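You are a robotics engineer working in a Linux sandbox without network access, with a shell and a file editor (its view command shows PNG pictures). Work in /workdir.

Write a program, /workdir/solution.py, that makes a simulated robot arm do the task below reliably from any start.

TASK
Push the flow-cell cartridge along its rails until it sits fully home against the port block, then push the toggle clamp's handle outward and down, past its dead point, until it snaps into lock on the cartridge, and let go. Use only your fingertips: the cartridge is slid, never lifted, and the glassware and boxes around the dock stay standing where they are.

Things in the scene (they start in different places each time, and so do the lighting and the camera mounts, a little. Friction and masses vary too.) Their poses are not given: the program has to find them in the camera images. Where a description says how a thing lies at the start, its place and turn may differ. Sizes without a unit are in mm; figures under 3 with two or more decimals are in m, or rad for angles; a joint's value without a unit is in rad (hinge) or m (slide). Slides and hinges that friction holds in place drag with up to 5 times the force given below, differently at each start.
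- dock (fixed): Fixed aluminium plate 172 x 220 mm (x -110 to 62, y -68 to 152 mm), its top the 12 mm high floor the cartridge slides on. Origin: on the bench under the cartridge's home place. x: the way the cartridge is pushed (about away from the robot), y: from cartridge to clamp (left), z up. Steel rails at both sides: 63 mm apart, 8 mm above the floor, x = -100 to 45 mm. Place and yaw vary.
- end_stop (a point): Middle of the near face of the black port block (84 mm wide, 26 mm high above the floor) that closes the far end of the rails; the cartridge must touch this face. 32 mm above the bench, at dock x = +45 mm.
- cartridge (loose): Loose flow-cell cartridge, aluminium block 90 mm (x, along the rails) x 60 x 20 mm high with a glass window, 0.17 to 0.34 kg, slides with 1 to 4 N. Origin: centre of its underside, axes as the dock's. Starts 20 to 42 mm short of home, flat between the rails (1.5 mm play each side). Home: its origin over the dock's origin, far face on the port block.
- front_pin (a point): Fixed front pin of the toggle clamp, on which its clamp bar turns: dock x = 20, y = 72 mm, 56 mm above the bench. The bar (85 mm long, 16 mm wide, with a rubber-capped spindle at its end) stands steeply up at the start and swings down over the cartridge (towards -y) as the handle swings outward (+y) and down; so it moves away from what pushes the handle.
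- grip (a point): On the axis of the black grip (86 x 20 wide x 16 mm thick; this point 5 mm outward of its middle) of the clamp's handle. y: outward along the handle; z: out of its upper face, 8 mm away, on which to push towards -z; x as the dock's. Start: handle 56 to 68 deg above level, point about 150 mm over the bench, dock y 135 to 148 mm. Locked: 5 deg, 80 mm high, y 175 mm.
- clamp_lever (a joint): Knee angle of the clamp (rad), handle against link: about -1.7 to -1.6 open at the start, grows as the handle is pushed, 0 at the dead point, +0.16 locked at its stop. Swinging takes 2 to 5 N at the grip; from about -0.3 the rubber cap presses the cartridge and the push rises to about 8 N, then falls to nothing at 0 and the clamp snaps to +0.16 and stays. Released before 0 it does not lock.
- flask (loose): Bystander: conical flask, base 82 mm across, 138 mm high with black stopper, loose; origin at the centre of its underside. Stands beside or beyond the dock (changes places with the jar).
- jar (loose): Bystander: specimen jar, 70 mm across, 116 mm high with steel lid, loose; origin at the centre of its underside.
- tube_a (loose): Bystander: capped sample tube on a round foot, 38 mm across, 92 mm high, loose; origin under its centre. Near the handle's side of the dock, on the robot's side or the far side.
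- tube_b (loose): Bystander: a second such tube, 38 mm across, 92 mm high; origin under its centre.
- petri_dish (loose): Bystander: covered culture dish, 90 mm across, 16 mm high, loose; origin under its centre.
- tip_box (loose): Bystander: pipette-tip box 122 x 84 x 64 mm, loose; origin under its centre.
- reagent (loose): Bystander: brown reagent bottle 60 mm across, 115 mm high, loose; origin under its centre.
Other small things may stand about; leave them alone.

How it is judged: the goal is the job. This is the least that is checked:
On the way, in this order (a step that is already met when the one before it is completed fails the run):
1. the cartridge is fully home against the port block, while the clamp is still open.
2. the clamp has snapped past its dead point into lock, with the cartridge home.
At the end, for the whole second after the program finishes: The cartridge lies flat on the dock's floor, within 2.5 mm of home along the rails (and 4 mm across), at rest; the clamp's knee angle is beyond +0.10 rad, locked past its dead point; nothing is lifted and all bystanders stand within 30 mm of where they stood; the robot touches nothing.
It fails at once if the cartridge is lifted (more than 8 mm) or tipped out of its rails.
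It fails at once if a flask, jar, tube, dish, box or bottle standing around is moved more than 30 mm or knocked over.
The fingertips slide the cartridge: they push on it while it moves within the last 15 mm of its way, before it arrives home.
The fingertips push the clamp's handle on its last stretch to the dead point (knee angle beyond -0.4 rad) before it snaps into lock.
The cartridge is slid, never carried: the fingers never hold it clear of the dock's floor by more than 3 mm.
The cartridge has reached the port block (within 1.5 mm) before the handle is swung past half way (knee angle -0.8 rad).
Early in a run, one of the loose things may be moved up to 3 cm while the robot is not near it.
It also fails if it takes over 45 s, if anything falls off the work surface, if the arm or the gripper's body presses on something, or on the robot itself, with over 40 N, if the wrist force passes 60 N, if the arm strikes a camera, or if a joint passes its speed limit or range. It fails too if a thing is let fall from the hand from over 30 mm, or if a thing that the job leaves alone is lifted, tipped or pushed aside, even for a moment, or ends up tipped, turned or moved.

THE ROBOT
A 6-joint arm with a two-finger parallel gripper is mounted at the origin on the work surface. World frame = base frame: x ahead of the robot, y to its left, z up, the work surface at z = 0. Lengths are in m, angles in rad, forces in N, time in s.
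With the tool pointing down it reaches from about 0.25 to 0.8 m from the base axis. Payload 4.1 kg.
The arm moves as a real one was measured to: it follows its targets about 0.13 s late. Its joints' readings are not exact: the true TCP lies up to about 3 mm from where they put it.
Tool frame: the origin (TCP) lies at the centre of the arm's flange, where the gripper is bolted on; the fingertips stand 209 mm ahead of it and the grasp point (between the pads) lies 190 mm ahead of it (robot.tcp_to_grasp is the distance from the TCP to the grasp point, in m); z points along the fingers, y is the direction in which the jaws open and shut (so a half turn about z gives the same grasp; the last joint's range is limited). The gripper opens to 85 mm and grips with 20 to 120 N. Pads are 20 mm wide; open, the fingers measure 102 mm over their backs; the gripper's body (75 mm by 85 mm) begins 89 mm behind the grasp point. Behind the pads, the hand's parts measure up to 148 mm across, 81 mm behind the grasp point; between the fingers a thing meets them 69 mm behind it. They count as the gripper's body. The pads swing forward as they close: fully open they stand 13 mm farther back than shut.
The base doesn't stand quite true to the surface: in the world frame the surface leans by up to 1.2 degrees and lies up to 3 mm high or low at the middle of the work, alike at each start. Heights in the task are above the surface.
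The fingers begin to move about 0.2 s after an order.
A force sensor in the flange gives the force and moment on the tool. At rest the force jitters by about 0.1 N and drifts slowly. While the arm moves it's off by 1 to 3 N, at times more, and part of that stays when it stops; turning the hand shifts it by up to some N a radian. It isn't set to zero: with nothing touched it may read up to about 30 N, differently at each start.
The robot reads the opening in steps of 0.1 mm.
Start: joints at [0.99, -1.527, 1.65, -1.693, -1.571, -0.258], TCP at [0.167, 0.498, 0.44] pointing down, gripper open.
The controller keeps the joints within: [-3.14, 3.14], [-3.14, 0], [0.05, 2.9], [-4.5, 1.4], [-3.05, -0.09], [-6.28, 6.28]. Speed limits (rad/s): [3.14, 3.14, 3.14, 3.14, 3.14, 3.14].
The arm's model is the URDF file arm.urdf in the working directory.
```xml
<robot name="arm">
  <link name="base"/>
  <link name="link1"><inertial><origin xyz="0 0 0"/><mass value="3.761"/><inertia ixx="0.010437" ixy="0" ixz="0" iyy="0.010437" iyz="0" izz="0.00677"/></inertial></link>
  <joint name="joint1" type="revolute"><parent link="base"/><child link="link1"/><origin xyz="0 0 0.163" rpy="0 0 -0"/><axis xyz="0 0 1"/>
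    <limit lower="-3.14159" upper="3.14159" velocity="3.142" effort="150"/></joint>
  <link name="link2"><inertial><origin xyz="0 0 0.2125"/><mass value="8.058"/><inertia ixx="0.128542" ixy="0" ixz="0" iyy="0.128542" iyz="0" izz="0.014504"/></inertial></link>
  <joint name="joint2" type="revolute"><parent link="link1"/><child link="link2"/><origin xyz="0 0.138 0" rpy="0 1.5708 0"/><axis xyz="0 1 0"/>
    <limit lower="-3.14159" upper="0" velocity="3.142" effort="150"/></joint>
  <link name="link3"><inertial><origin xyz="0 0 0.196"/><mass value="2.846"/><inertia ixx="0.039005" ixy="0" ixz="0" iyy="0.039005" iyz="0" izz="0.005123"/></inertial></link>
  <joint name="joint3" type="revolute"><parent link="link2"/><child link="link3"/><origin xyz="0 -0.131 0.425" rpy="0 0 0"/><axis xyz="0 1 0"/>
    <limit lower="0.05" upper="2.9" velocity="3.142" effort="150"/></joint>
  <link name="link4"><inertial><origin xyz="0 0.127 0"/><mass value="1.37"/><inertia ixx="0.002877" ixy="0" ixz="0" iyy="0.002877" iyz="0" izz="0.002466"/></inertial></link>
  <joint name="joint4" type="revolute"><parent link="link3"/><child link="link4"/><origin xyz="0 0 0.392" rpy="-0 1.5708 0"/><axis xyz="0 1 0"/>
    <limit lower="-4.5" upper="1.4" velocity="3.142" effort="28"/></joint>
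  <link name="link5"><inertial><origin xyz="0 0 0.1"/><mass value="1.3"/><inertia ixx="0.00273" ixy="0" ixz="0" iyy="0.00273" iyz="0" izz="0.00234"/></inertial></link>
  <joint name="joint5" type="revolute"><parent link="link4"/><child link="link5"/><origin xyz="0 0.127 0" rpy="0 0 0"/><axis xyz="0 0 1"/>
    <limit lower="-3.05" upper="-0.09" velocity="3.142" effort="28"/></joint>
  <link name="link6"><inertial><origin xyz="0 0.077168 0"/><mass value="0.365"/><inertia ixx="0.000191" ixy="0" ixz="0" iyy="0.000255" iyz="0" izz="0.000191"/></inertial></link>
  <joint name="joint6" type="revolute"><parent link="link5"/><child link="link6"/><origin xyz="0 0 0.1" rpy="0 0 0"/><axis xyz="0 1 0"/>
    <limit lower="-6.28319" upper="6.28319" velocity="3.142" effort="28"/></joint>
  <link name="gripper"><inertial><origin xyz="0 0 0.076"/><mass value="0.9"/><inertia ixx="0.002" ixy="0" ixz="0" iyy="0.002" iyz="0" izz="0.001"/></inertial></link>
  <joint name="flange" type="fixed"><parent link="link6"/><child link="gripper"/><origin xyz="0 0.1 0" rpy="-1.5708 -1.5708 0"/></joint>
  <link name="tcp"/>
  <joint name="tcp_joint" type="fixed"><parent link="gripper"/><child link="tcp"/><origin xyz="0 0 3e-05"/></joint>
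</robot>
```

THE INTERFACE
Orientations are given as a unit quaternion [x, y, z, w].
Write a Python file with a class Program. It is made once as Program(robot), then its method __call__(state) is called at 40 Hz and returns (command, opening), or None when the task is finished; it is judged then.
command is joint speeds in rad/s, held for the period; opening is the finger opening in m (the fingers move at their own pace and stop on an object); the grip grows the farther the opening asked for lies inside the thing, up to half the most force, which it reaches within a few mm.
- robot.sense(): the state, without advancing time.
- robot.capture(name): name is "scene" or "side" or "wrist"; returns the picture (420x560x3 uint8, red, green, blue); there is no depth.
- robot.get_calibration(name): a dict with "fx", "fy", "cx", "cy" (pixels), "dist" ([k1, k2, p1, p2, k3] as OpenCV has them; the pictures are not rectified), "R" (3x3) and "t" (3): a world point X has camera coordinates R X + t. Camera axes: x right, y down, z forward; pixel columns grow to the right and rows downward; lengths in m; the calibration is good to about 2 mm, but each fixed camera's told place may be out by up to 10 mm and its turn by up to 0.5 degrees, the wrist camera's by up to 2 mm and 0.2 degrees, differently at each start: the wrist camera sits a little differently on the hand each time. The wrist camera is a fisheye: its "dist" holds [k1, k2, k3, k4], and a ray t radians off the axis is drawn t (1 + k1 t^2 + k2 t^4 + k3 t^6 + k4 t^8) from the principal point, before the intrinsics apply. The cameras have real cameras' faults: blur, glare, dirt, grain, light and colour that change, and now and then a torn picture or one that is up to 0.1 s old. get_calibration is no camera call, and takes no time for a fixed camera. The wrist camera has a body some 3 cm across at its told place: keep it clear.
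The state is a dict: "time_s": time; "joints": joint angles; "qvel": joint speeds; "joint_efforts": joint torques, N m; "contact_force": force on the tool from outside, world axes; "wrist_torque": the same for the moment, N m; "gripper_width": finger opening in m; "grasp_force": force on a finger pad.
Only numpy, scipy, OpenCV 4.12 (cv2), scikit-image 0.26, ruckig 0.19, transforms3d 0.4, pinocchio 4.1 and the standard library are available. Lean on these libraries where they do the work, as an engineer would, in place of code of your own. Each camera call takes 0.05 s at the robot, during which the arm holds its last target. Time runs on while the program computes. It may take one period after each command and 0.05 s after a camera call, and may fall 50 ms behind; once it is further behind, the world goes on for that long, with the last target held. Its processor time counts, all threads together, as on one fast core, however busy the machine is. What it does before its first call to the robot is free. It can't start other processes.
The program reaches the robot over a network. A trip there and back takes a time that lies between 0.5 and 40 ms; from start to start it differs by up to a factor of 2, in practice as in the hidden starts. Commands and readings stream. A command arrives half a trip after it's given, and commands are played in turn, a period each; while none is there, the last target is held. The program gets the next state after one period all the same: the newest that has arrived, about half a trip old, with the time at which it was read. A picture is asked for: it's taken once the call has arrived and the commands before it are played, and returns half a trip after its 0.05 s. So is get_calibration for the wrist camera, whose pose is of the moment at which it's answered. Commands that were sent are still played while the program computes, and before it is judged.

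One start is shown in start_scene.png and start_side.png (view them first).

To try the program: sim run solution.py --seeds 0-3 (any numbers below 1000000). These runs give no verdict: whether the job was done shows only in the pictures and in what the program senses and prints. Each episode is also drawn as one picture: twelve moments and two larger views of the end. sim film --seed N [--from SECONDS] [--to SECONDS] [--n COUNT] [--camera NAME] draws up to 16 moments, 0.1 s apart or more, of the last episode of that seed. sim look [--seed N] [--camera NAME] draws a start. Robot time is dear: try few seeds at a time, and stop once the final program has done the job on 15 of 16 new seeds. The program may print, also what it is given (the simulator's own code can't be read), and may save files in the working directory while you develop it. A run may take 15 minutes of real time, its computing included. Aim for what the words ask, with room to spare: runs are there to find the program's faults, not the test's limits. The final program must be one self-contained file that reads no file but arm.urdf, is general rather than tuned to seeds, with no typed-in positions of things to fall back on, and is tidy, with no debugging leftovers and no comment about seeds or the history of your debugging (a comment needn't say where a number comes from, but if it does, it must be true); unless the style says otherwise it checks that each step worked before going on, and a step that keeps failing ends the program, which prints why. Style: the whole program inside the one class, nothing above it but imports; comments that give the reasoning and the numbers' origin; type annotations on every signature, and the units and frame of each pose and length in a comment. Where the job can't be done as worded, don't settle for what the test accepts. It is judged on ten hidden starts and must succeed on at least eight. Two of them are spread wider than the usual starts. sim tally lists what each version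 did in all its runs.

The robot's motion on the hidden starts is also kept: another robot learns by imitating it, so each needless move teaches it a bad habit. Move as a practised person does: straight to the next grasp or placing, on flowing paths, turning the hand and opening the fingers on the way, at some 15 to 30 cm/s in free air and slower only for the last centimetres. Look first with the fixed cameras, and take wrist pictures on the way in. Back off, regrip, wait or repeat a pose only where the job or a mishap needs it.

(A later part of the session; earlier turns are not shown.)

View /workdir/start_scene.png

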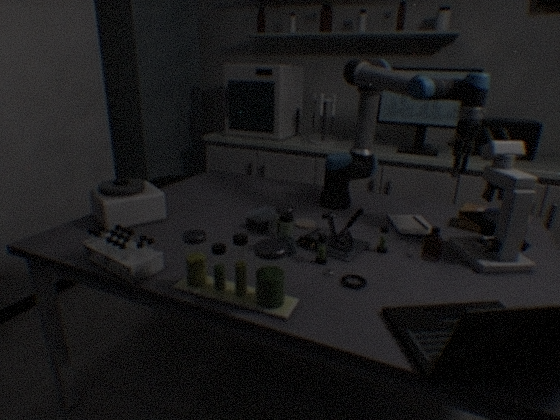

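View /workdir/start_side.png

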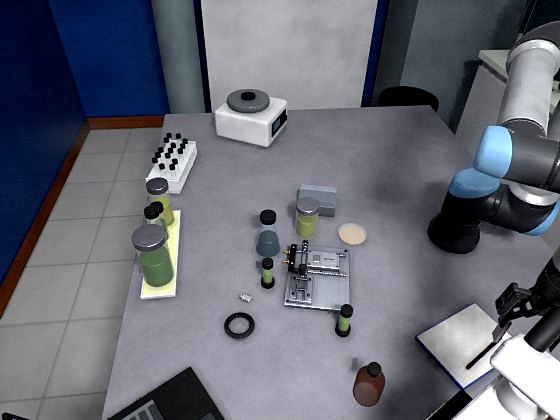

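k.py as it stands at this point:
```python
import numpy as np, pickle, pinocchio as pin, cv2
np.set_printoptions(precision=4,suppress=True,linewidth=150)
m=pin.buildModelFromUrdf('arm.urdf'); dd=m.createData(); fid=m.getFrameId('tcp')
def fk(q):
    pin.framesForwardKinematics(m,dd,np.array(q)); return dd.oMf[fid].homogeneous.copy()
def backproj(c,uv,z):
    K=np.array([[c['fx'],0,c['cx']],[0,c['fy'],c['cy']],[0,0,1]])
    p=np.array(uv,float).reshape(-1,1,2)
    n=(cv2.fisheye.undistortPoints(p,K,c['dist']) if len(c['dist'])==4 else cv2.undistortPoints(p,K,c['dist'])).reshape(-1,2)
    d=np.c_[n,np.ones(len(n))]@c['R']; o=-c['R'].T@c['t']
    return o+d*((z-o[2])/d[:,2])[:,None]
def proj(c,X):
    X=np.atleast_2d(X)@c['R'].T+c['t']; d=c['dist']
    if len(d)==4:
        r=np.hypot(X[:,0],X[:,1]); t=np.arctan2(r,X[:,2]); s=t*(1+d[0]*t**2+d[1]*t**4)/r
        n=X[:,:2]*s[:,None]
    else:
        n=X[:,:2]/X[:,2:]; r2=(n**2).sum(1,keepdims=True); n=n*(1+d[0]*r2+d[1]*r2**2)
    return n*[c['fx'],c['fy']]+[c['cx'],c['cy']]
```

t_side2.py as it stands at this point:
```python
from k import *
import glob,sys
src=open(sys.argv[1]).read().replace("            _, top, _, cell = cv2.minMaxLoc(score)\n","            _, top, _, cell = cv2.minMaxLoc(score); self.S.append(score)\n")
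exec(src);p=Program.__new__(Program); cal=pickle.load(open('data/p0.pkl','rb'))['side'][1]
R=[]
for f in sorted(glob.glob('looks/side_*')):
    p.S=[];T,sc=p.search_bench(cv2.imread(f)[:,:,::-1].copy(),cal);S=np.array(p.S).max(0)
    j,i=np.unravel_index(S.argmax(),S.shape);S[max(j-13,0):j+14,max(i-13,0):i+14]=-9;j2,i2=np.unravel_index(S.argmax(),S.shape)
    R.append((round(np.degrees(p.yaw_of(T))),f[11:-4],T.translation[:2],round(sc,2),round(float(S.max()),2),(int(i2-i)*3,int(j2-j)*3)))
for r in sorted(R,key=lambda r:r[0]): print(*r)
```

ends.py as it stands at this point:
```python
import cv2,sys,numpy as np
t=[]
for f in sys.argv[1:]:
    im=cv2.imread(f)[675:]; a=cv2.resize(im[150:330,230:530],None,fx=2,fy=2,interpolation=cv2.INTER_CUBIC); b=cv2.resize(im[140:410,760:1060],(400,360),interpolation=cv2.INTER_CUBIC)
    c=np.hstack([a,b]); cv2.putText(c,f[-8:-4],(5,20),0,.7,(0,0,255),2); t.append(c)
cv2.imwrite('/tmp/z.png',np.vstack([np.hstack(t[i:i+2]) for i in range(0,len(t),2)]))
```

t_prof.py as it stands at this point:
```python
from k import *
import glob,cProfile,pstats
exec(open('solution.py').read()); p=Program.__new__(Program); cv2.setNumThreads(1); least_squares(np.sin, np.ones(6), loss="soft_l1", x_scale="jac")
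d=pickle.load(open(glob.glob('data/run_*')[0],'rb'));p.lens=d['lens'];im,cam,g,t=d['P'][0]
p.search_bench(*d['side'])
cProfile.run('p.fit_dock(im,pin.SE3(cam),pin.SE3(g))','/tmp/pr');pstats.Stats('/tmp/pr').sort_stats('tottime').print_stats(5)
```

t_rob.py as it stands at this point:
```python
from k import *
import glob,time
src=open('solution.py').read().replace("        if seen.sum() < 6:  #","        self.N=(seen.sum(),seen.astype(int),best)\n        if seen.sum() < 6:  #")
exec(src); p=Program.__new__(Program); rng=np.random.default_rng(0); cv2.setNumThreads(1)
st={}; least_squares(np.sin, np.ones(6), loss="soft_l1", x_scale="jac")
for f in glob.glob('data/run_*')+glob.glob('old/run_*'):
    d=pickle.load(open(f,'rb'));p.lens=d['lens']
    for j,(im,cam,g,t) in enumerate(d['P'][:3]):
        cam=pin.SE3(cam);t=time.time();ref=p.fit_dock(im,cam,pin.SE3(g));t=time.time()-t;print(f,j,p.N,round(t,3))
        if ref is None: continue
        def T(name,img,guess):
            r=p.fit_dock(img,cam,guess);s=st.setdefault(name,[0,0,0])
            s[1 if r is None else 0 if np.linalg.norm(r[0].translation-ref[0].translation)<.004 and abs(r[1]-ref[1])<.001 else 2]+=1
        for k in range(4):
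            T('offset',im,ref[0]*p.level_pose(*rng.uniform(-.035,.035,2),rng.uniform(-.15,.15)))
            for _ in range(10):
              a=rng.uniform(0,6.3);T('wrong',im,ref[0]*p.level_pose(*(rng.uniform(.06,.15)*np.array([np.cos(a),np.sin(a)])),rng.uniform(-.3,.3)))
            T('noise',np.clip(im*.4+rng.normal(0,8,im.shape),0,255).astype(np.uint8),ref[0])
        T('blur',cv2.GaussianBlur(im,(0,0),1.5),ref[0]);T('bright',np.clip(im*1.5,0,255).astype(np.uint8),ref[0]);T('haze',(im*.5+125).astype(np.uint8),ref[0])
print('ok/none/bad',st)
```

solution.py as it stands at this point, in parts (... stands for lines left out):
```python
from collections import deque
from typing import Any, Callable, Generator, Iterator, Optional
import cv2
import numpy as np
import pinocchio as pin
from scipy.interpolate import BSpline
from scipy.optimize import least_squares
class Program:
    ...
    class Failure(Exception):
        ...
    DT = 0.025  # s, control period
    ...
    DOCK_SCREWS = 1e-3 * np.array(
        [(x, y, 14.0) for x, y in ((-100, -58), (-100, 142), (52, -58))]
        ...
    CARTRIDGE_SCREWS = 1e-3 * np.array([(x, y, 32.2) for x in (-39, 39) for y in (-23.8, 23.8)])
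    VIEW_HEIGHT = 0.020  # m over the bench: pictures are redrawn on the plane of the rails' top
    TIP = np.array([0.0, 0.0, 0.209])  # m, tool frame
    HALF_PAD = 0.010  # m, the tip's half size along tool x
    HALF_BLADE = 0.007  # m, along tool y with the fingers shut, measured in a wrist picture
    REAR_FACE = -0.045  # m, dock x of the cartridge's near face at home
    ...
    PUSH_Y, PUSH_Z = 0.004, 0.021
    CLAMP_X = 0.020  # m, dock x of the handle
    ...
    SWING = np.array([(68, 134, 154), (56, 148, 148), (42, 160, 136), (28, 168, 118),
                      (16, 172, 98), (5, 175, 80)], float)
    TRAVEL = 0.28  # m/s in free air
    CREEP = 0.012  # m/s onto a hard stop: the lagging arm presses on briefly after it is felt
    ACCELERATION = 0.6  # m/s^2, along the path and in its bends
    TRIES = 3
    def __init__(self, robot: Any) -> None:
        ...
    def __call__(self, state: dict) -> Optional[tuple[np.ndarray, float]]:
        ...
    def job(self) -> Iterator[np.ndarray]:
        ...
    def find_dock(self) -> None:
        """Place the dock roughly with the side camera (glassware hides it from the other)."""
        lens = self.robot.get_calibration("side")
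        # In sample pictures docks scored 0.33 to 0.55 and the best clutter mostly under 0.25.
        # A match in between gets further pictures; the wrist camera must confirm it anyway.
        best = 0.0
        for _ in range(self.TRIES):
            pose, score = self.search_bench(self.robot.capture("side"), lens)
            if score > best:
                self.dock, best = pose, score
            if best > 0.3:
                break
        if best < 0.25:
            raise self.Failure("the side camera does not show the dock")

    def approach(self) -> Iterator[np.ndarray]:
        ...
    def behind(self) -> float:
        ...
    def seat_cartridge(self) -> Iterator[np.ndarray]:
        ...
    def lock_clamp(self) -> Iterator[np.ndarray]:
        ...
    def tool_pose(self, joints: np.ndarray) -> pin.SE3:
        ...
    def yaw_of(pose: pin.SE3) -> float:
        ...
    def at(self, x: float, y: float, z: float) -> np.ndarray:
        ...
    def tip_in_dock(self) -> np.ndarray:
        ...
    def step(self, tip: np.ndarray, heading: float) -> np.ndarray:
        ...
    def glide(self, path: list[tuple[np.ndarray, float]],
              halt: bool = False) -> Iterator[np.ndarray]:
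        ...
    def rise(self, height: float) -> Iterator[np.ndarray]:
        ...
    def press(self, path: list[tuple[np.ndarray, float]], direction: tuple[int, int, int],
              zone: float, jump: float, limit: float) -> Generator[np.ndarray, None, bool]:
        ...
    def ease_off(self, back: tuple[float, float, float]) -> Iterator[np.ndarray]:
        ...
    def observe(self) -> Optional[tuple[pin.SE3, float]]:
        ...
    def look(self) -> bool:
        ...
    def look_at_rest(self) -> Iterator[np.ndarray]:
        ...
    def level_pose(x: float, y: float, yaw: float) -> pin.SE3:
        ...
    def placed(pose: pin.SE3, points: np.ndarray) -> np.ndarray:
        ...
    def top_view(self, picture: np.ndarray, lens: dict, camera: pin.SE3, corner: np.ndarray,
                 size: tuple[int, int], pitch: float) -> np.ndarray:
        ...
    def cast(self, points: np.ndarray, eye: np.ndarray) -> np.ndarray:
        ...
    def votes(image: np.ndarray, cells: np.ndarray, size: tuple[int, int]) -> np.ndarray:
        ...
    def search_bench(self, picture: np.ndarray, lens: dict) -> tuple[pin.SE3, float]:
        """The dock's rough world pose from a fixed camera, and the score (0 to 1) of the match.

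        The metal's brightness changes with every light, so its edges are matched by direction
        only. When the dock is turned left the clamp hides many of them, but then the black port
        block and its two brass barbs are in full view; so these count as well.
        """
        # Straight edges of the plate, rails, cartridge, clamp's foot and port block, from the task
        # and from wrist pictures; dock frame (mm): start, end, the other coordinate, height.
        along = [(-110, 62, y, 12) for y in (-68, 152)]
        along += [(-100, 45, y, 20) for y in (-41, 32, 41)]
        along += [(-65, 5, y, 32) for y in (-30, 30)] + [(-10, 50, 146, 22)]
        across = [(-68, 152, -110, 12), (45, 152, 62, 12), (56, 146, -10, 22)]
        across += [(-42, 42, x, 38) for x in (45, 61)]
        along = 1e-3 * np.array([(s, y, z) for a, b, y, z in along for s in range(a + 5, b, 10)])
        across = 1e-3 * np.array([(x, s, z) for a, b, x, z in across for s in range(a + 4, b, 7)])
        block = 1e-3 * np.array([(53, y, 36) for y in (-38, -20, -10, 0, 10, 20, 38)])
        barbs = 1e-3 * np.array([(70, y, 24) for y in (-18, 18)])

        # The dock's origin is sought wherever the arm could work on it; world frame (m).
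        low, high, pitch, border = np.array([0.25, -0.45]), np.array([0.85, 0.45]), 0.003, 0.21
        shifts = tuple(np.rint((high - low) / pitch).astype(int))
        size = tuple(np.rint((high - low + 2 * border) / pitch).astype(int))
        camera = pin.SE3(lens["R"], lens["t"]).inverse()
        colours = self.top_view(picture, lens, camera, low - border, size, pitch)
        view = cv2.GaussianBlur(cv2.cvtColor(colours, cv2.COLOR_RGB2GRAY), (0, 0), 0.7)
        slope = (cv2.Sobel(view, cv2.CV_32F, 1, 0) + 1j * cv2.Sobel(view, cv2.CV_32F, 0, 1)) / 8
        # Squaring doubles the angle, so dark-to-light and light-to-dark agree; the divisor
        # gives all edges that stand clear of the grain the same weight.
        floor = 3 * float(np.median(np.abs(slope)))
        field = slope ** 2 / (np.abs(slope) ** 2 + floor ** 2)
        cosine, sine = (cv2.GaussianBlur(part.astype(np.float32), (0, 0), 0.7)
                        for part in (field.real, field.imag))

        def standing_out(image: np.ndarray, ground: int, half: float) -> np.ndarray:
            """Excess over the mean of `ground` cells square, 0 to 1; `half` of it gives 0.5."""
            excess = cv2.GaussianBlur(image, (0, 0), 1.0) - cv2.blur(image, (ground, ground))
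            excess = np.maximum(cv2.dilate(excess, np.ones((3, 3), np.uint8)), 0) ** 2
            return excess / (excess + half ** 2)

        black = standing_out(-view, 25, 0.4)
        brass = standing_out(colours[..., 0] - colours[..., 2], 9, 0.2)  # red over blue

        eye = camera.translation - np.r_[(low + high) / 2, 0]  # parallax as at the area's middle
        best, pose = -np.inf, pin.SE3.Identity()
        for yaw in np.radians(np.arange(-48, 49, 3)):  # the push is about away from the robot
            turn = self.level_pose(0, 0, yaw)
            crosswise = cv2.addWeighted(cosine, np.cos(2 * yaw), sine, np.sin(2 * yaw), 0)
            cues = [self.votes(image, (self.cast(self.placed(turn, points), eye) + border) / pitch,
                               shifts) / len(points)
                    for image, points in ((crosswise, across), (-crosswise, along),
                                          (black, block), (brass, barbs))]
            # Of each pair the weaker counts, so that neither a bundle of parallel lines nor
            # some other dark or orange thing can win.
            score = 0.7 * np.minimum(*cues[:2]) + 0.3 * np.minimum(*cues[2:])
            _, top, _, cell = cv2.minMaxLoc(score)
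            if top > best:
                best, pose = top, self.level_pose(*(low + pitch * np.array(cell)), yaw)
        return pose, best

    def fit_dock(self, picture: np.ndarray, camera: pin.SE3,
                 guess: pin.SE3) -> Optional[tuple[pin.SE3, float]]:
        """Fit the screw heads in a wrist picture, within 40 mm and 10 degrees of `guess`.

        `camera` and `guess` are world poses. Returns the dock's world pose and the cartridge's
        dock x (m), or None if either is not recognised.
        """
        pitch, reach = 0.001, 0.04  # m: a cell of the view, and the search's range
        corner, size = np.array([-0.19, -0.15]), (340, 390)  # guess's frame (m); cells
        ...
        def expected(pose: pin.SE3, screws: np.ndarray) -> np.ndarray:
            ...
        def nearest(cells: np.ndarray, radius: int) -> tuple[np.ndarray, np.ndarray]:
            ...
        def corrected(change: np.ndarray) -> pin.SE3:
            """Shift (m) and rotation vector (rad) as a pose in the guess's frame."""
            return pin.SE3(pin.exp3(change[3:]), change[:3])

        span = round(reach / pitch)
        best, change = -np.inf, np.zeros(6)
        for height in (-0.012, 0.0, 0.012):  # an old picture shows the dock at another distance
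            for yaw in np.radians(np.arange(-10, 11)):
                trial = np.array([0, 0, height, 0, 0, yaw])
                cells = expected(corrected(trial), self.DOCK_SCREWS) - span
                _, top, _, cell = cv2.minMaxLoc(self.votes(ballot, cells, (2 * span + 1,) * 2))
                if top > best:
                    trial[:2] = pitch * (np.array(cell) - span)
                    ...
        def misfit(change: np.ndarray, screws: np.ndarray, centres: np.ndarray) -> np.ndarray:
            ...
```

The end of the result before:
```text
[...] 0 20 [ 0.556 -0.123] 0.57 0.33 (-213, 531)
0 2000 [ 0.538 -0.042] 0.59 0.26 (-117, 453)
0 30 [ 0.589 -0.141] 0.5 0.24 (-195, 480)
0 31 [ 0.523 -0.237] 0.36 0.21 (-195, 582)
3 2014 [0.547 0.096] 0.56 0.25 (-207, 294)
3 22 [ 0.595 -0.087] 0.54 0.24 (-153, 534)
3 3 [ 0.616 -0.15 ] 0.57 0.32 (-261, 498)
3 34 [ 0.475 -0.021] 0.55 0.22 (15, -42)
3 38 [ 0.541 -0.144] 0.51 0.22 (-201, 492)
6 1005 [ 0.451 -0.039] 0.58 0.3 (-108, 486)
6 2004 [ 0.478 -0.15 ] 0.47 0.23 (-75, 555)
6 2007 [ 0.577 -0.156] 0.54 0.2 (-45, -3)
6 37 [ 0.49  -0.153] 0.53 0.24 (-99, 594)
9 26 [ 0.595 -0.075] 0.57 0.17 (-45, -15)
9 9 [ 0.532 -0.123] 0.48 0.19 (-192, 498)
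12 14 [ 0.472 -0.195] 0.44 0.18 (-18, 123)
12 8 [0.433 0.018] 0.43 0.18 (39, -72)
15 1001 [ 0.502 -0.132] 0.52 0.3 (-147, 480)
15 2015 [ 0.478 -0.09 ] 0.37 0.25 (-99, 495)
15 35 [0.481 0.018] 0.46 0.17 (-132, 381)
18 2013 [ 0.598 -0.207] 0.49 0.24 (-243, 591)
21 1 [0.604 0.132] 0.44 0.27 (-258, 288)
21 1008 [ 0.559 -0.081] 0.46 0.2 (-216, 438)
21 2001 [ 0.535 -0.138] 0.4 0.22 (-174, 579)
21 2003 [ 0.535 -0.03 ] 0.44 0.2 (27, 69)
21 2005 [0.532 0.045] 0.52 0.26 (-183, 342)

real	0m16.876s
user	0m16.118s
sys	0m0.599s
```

```bash
cd /workdir; for w in 0.3 0.5 0.8; do sed "s/score = 0.7 \* np.minimum(\*cues\[:2\]) + 0.3 \* np.minimum(\*cues\[2:\])/score = np.minimum(*cues[:2]) * ($w + np.minimum(*cues[2:]))/" solution.py > /tmp/s$w.py; done
cat > t_acc.py <<'E'
from k import *
import glob,sys,re
exec(open(sys.argv[1]).read());p=Program.__new__(Program);o=[]
for f in sorted(glob.glob('data/run_*')+glob.glob('old/run_*')):
    d=pickle.load(open(f,'rb'));T,sc=p.search_bench(*d['side']);e=pin.SE3(d['P'][1][2]).actInv(T)
    o.append('%d,%d,%d°'%(*(e.translation[:2]*1000),np.degrees(p.yaw_of(e))))
print(o)
E
for f in old/sol_v2.py solution.py /tmp/s0.3.py /tmp/s0.5.py /tmp/s0.8.py; do echo $f; python3 t_acc.py $f; python3 t_side2.py $f > /tmp/o.txt; sed 's/.*\] //' /tmp/o.txt | awk '{r=$1/$2; if(!m||r<m)m=r; if(!lo||$1<lo)lo=$1; if($1>hi)hi=$1; if($2>c)c=$2; s+=r} END{print "min ratio",m,"mean",s/NR,"true",lo,hi,"clutter max",c}'; grep -e ' 2015 ' -e ' 31 ' -e ' 2012 ' /tmp/o.txt; done
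```

```text
old/sol_v2.py
['2,10,-1°', '-14,11,-1°', '-14,-10,-1°', '-5,14,3°', '-1,0,0°', '-7,0,0°', '0,8,2°']
min ratio 1.08 mean 1.94719 true 0.27 0.55 clutter max 0.31
-9 2012 [ 0.448 -0.237] 0.44 0.26 (-66, 630)
3 31 [ 0.529 -0.219] 0.38 0.23 (-201, 564)
21 2015 [0.451 0.021] 0.27 0.25 (27, -111)
solution.py
['2,10,-1°', '-14,11,-1°', '-7,-8,1°', '-11,0,3°', '-1,0,0°', '-7,0,0°', '0,8,2°']
min ratio 1.43333 mean 2.25075 true 0.36 0.63 clutter max 0.33
-15 2012 [ 0.442 -0.24 ] 0.49 0.25 (0, -42)
0 31 [ 0.523 -0.237] 0.36 0.21 (-195, 582)
15 2015 [ 0.478 -0.09 ] 0.37 0.25 (-99, 495)
/tmp/s0.3.py
['2,10,-1°', '-14,11,-1°', '-7,-8,1°', '-11,0,3°', '-1,0,0°', '-7,0,0°', '0,8,2°']
min ratio 2.13333 mean 4.59247 true 0.24 0.62 clutter max 0.18
-15 2012 [ 0.442 -0.24 ] 0.4 0.11 (-123, 600)
0 31 [ 0.523 -0.237] 0.24 0.1 (-195, 582)
15 2015 [ 0.478 -0.09 ] 0.24 0.1 (-102, 465)
/tmp/s0.5.py
['2,10,-1°', '-14,11,-1°', '-7,-8,1°', '-11,0,3°', '-1,0,0°', '-7,0,0°', '0,8,2°']
min ratio 2 mean 3.9591 true 0.29 0.73 clutter max 0.23
-15 2012 [ 0.442 -0.24 ] 0.47 0.15 (-123, 600)
0 31 [ 0.52  -0.234] 0.3 0.15 (-192, 579)
15 2015 [ 0.478 -0.09 ] 0.29 0.13 (294, 117)
/tmp/s0.8.py
['2,10,-1°', '-14,11,-1°', '-14,-10,-1°', '-11,0,3°', '-1,0,0°', '-7,0,0°', '0,8,2°']
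min ratio 1.7619 mean 3.39172 true 0.37 0.89 clutter max 0.29
-15 2012 [ 0.442 -0.24 ] 0.58 0.21 (-60, 633)
0 31 [ 0.52  -0.234] 0.41 0.22 (-192, 579)
15 2015 [ 0.478 -0.09 ] 0.37 0.21 (-27, 111)
```

```bash
cd /workdir; cp /tmp/s0.3.py solution.py; python3 - <<'E'
s=open('solution.py').read()
def rep(a,b):
    global s
    assert s.count(a)==1,a
    s=s.replace(a,b)
rep("""        # In sample pictures docks scored 0.33 to 0.55 and the best clutter mostly under 0.25.
        # A match in between gets further pictures; the wrist camera must confirm it anyway.
""","""        # In sample pictures docks scored 0.24 to 0.62, and at least twice as much as any clutter.
        # A weaker match gets further pictures; the wrist camera must confirm it anyway.
""")
rep("best > 0.3:","best > 0.2:");rep("best < 0.25:","best < 0.13:")
rep("and the score (0 to 1) of the match","and the score of the match")
rep("within 40 mm and 10 degrees","within 40 mm and 14 degrees");rep("np.arange(-10, 11)","np.arange(-14, 15)")
rep("""            # some other dark or orange thing can win.
""","""            # some other dark or orange thing can win. The 0.3 lets the edges decide alone when
            # the handle hides the barbs.
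""")
rep("        block = 1e-3","        # Points on the block's top, clear of its two bright screws, and on the barbs (dock frame).\n        block = 1e-3")
open('solution.py','w').write(s)
E
awk 'length>100' solution.py; sed -i 's/seen.sum() < 6:  #/seen.sum() < 7:  #/g; s/^st={};/p.lean_doubt=.02; st={};/; s/rng.uniform(-.15,.15)/rng.uniform(-.22,.22)/; s/range(10)/range(3)/' t_rob.py; python3 t_rob.py | tail -1; sed -n '/def search_bench/,/return pose, best/p' solution.py; sim run solution.py --seeds 2015
```

```text
ok/none/bad {'offset': [84, 0, 0], 'wrong': [0, 252, 0], 'noise': [84, 0, 0], 'blur': [19, 2, 0], 'bright': [20, 1, 0], 'haze': [21, 0, 0]}
    def search_bench(self, picture: np.ndarray, lens: dict) -> tuple[pin.SE3, float]:
        """The dock's rough world pose from a fixed camera, and the score of the match.

        The metal's brightness changes with every light, so its edges are matched by direction
        only. When the dock is turned left the clamp hides many of them, but then the black port
        block and its two brass barbs are in full view; so these count as well.
        """
        # Straight edges of the plate, rails, cartridge, clamp's foot and port block, from the task
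        # and from wrist pictures; dock frame (mm): start, end, the other coordinate, height.
        along = [(-110, 62, y, 12) for y in (-68, 152)]
        along += [(-100, 45, y, 20) for y in (-41, 32, 41)]
        along += [(-65, 5, y, 32) for y in (-30, 30)] + [(-10, 50, 146, 22)]
        across = [(-68, 152, -110, 12), (45, 152, 62, 12), (56, 146, -10, 22)]
        across += [(-42, 42, x, 38) for x in (45, 61)]
        along = 1e-3 * np.array([(s, y, z) for a, b, y, z in along for s in range(a + 5, b, 10)])
        across = 1e-3 * np.array([(x, s, z) for a, b, x, z in across for s in range(a + 4, b, 7)])
        # Points on the block's top, clear of its two bright screws, and on the barbs (dock frame).
        block = 1e-3 * np.array([(53, y, 36) for y in (-38, -20, -10, 0, 10, 20, 38)])
        barbs = 1e-3 * np.array([(70, y, 24) for y in (-18, 18)])

        # The dock's origin is sought wherever the arm could work on it; world frame (m).
        low, high, pitch, border = np.array([0.25, -0.45]), np.array([0.85, 0.45]), 0.003, 0.21
        shifts = tuple(np.rint((high - low) / pitch).astype(int))
        size = tuple(np.rint((high - low + 2 * border) / pitch).astype(int))
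        camera = pin.SE3(lens["R"], lens["t"]).inverse()
        colours = self.top_view(picture, lens, camera, low - border, size, pitch)
        view = cv2.GaussianBlur(cv2.cvtColor(colours, cv2.COLOR_RGB2GRAY), (0, 0), 0.7)
        slope = (cv2.Sobel(view, cv2.CV_32F, 1, 0) + 1j * cv2.Sobel(view, cv2.CV_32F, 0, 1)) / 8
        # Squaring doubles the angle, so dark-to-light and light-to-dark agree; the divisor
        # gives all edges that stand clear of the grain the same weight.
        floor = 3 * float(np.median(np.abs(slope)))
        field = slope ** 2 / (np.abs(slope) ** 2 + floor ** 2)
        cosine, sine = (cv2.GaussianBlur(part.astype(np.float32), (0, 0), 0.7)
                        for part in (field.real, field.imag))

        def standing_out(image: np.ndarray, ground: int, half: float) -> np.ndarray:
            """Excess over the mean of `ground` cells square, 0 to 1; `half` of it gives 0.5."""
            excess = cv2.GaussianBlur(image, (0, 0), 1.0) - cv2.blur(image, (ground, ground))
            excess = np.maximum(cv2.dilate(excess, np.ones((3, 3), np.uint8)), 0) ** 2
            return excess / (excess + half ** 2)

        black = standing_out(-view, 25, 0.4)
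        brass = standing_out(colours[..., 0] - colours[..., 2], 9, 0.2)  # red over blue

        eye = camera.translation - np.r_[(low + high) / 2, 0]  # parallax as at the area's middle
        best, pose = -np.inf, pin.SE3.Identity()
        for yaw in np.radians(np.arange(-48, 49, 3)):  # the push is about away from the robot
            turn = self.level_pose(0, 0, yaw)
            crosswise = cv2.addWeighted(cosine, np.cos(2 * yaw), sine, np.sin(2 * yaw), 0)
            cues = [self.votes(image, (self.cast(self.placed(turn, points), eye) + border) / pitch,
                               shifts) / len(points)
                    for image, points in ((crosswise, across), (-crosswise, along),
                                          (black, block), (brass, barbs))]
            # Of each pair the weaker counts, so that neither a bundle of parallel lines nor
            # some other dark or orange thing can win. The 0.3 lets the edges decide alone when
            # the handle hides the barbs.
            score = np.minimum(*cues[:2]) * (0.3 + np.minimum(*cues[2:]))
            _, top, _, cell = cv2.minMaxLoc(score)
            if top > best:
                best, pose = top, self.level_pose(*(low + pitch * np.array(cell)), yaw)
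        return pose, best
seed 2015: ran (12.27 s, 0.06 s of it while the program computed)
  peaks (forces smoothed over 0.04 s; joint_speed as a share of its limit): {'wrist_N': 15.39, 'joint_speed': 0.32}
  printed:
    Cartridge seen 0.2 mm short of home
    Handle: stop felt, -0.2 mm above the locked height
seed 2015 drawn, picture: /workdir/pics/film_36_2015.png
1 run
```

```bash
cd /workdir; sim run solution.py --seeds 3000-3007 | grep -v -e printed -e drawn; python3 ends.py pics/film_*_300[0-7].png
```

View /tmp/z.png

```text
seed 3000: ran (11.77 s, 0.16 s of it while the program computed)
  peaks (forces smoothed over 0.04 s; joint_speed as a share of its limit): {'wrist_N': 20.82, 'joint_speed': 0.28}
    Cartridge seen -0.2 mm short of home
    Handle: stop felt, 0.7 mm above the locked height
seed 3001: ran (12.34 s, 0.71 s of it while the program computed)
  peaks (forces smoothed over 0.04 s; joint_speed as a share of its limit): {'wrist_N': 18.54, 'joint_speed': 0.25}
    Cartridge seen -0.1 mm short of home
    Handle: stop felt, -1.8 mm above the locked height
seed 3002: ran (12.12 s, 0.25 s of it while the program computed)
  peaks (forces smoothed over 0.04 s; joint_speed as a share of its limit): {'wrist_N': 19.9, 'joint_speed': 0.33}
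    Cartridge seen 0.0 mm short of home
    Handle: stop felt, -0.3 mm above the locked height
seed 3003: ran (11.57 s, 0.23 s of it while the program computed)
  peaks (forces smoothed over 0.04 s; joint_speed as a share of its limit): {'wrist_N': 18.57, 'joint_speed': 0.24}
    Cartridge seen 0.2 mm short of home
    Handle: stop felt, 1.5 mm above the locked height
seed 3004: ran (12.24 s, 0.11 s of it while the program computed)
  peaks (forces smoothed over 0.04 s; joint_speed as a share of its limit): {'wrist_N': 17.21, 'joint_speed': 0.25}
    Cartridge seen -0.1 mm short of home
    Handle: stop felt, -1.3 mm above the locked height
seed 3005: ran (12.76 s, 0.68 s of it while the program computed)
  peaks (forces smoothed over 0.04 s; joint_speed as a share of its limit): {'wrist_N': 17.29, 'joint_speed': 0.26}
    Cartridge seen 0.5 mm short of home
    Handle: stop felt, -1.7 mm above the locked height
seed 3006: ran (13.02 s, 0.48 s of it while the program computed)
  peaks (forces smoothed over 0.04 s; joint_speed as a share of its limit): {'wrist_N': 16.14, 'joint_speed': 0.3}
    Cartridge seen 0.1 mm short of home
    Handle: stop felt, 0.2 mm above the locked height
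seed 3007: ran (11.53 s, 0.09 s of it while the program computed)
  peaks (forces smoothed over 0.04 s; joint_speed as a share of its limit): {'wrist_N': 20.13, 'joint_speed': 0.24}
    Cartridge seen 0.0 mm short of home
    Handle: stop felt, 2.4 mm above the locked height
8 run
```

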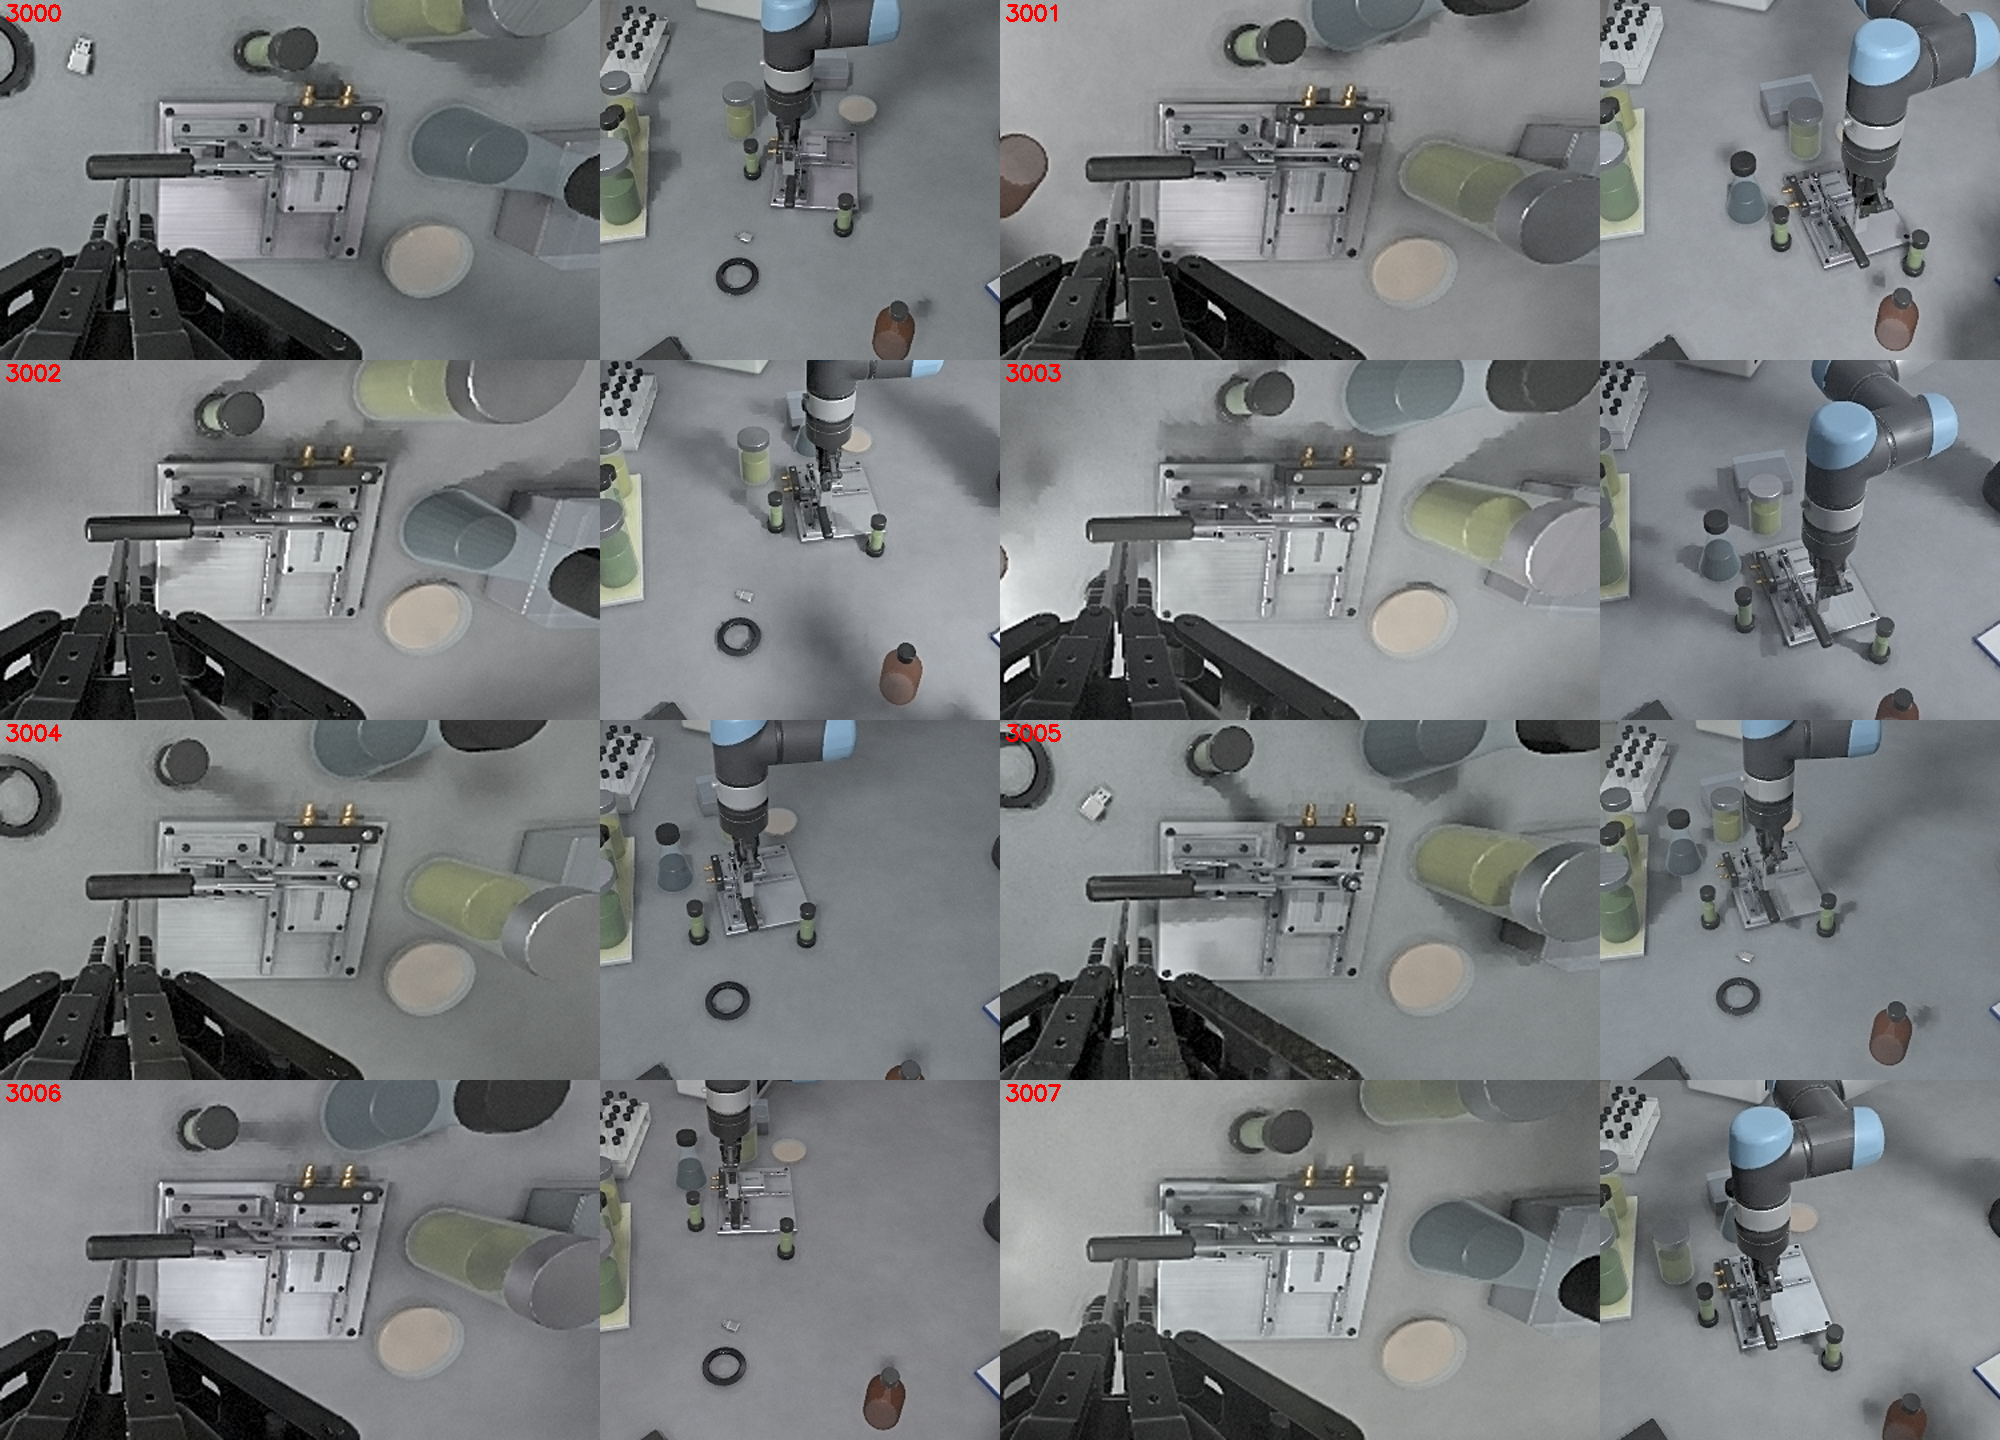

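```bash
cd /workdir; sim run solution.py --seeds 3008-3015 | grep -v -e printed -e drawn; python3 ends.py pics/film_*_300[89].png pics/film_*_301?.png; sim tally | tail -3; mkdir -p dev_files; mv probe*.py dev.py devf.py devtail.py fault.py t_*.py k.py ba.py tri.py rect.py fb.py mock.py show.py endchk.py ends.py looks data old dev_files/; rm -rf __pycache__; ls
```

View /tmp/z.png

```text
seed 3008: ran (12.22 s, 0.23 s of it while the program computed)
  peaks (forces smoothed over 0.04 s; joint_speed as a share of its limit): {'wrist_N': 19.97, 'joint_speed': 0.28}
    Cartridge seen 0.2 mm short of home
    Handle: stop felt, 1.4 mm above the locked height
seed 3009: ran (12.34 s, 0.07 s of it while the program computed)
  peaks (forces smoothed over 0.04 s; joint_speed as a share of its limit): {'wrist_N': 17.66, 'joint_speed': 0.33}
    Cartridge seen -0.1 mm short of home
    Handle: stop felt, 3.0 mm above the locked height
seed 3010: ran (11.87 s, 0.23 s of it while the program computed)
  peaks (forces smoothed over 0.04 s; joint_speed as a share of its limit): {'wrist_N': 18.06, 'joint_speed': 0.29}
    Cartridge seen 0.1 mm short of home
    Handle: stop felt, -1.2 mm above the locked height
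seed 3011: ran (12.25 s, 0.23 s of it while the program computed)
  peaks (forces smoothed over 0.04 s; joint_speed as a share of its limit): {'wrist_N': 17.6, 'joint_speed': 0.28}
    Cartridge seen 0.3 mm short of home
    Handle: stop felt, 1.4 mm above the locked height
seed 3012: ran (12.42 s, 0.5 s of it while the program computed)
  peaks (forces smoothed over 0.04 s; joint_speed as a share of its limit): {'wrist_N': 17.48, 'joint_speed': 0.33}
    Cartridge seen -0.1 mm short of home
    Handle: stop felt, -0.2 mm above the locked height
seed 3013: ran (12.68 s, 0.59 s of it while the program computed)
  peaks (forces smoothed over 0.04 s; joint_speed as a share of its limit): {'wrist_N': 15.84, 'joint_speed': 0.28}
    Cartridge seen -0.4 mm short of home
    Handle: stop felt, 1.6 mm above the locked height
seed 3014: ran (13.02 s, 0.53 s of it while the program computed)
  peaks (forces smoothed over 0.04 s; joint_speed as a share of its limit): {'wrist_N': 14.09, 'joint_speed': 0.27}
    Cartridge seen 0.2 mm short of home
    Handle: stop felt, -1.3 mm above the locked height
seed 3015: ran (11.98 s, 0.15 s of it while the program computed)
  peaks (forces smoothed over 0.04 s; joint_speed as a share of its limit): {'wrist_N': 19.77, 'joint_speed': 0.26}
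    Cartridge seen -0.1 mm short of home
    Handle: stop felt, 3.3 mm above the locked height
8 run
version 7, dev.py: 1 runs, on seeds 1006; peak wrist force 18 N, highest fall 0 mm, largest shift of a thing to be left alone 0 mm
version 8, solution.py: 16 runs, on seeds 2000-2015; peak wrist force 21 N, highest fall 0 mm
version 9, solution.py as it stands: 17 runs, on seeds 2015,3000-3015; peak wrist force 21 N, highest fall 0 mm, largest shift of a thing to be left alone 0 mm
arm.urdf
dev_files
pics
solution.py
start_scene.png
start_side.png
```

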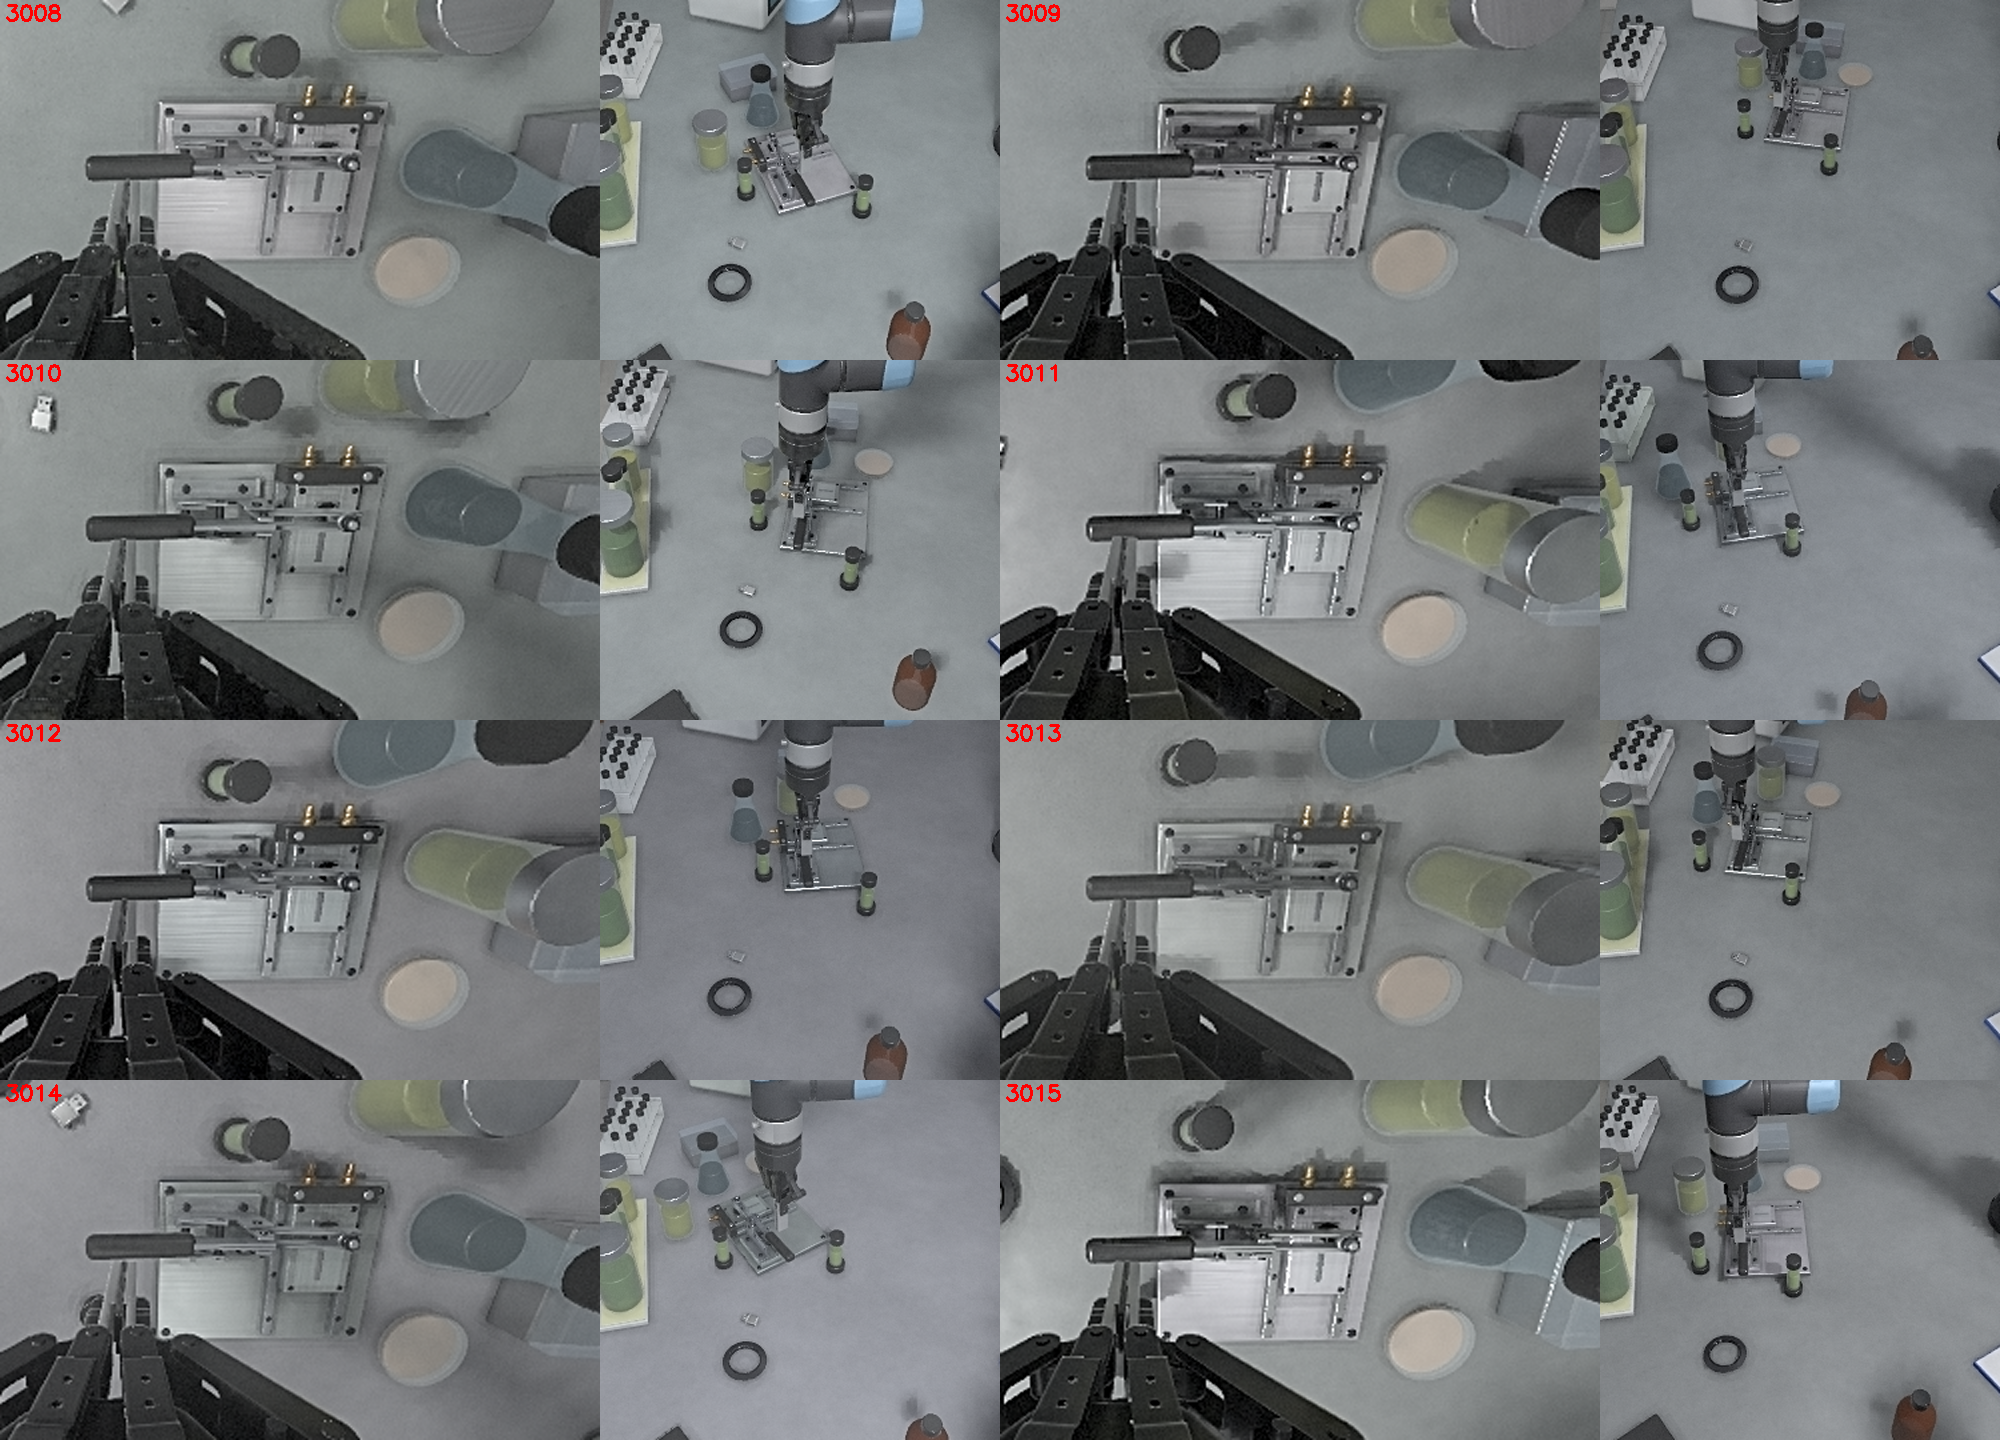

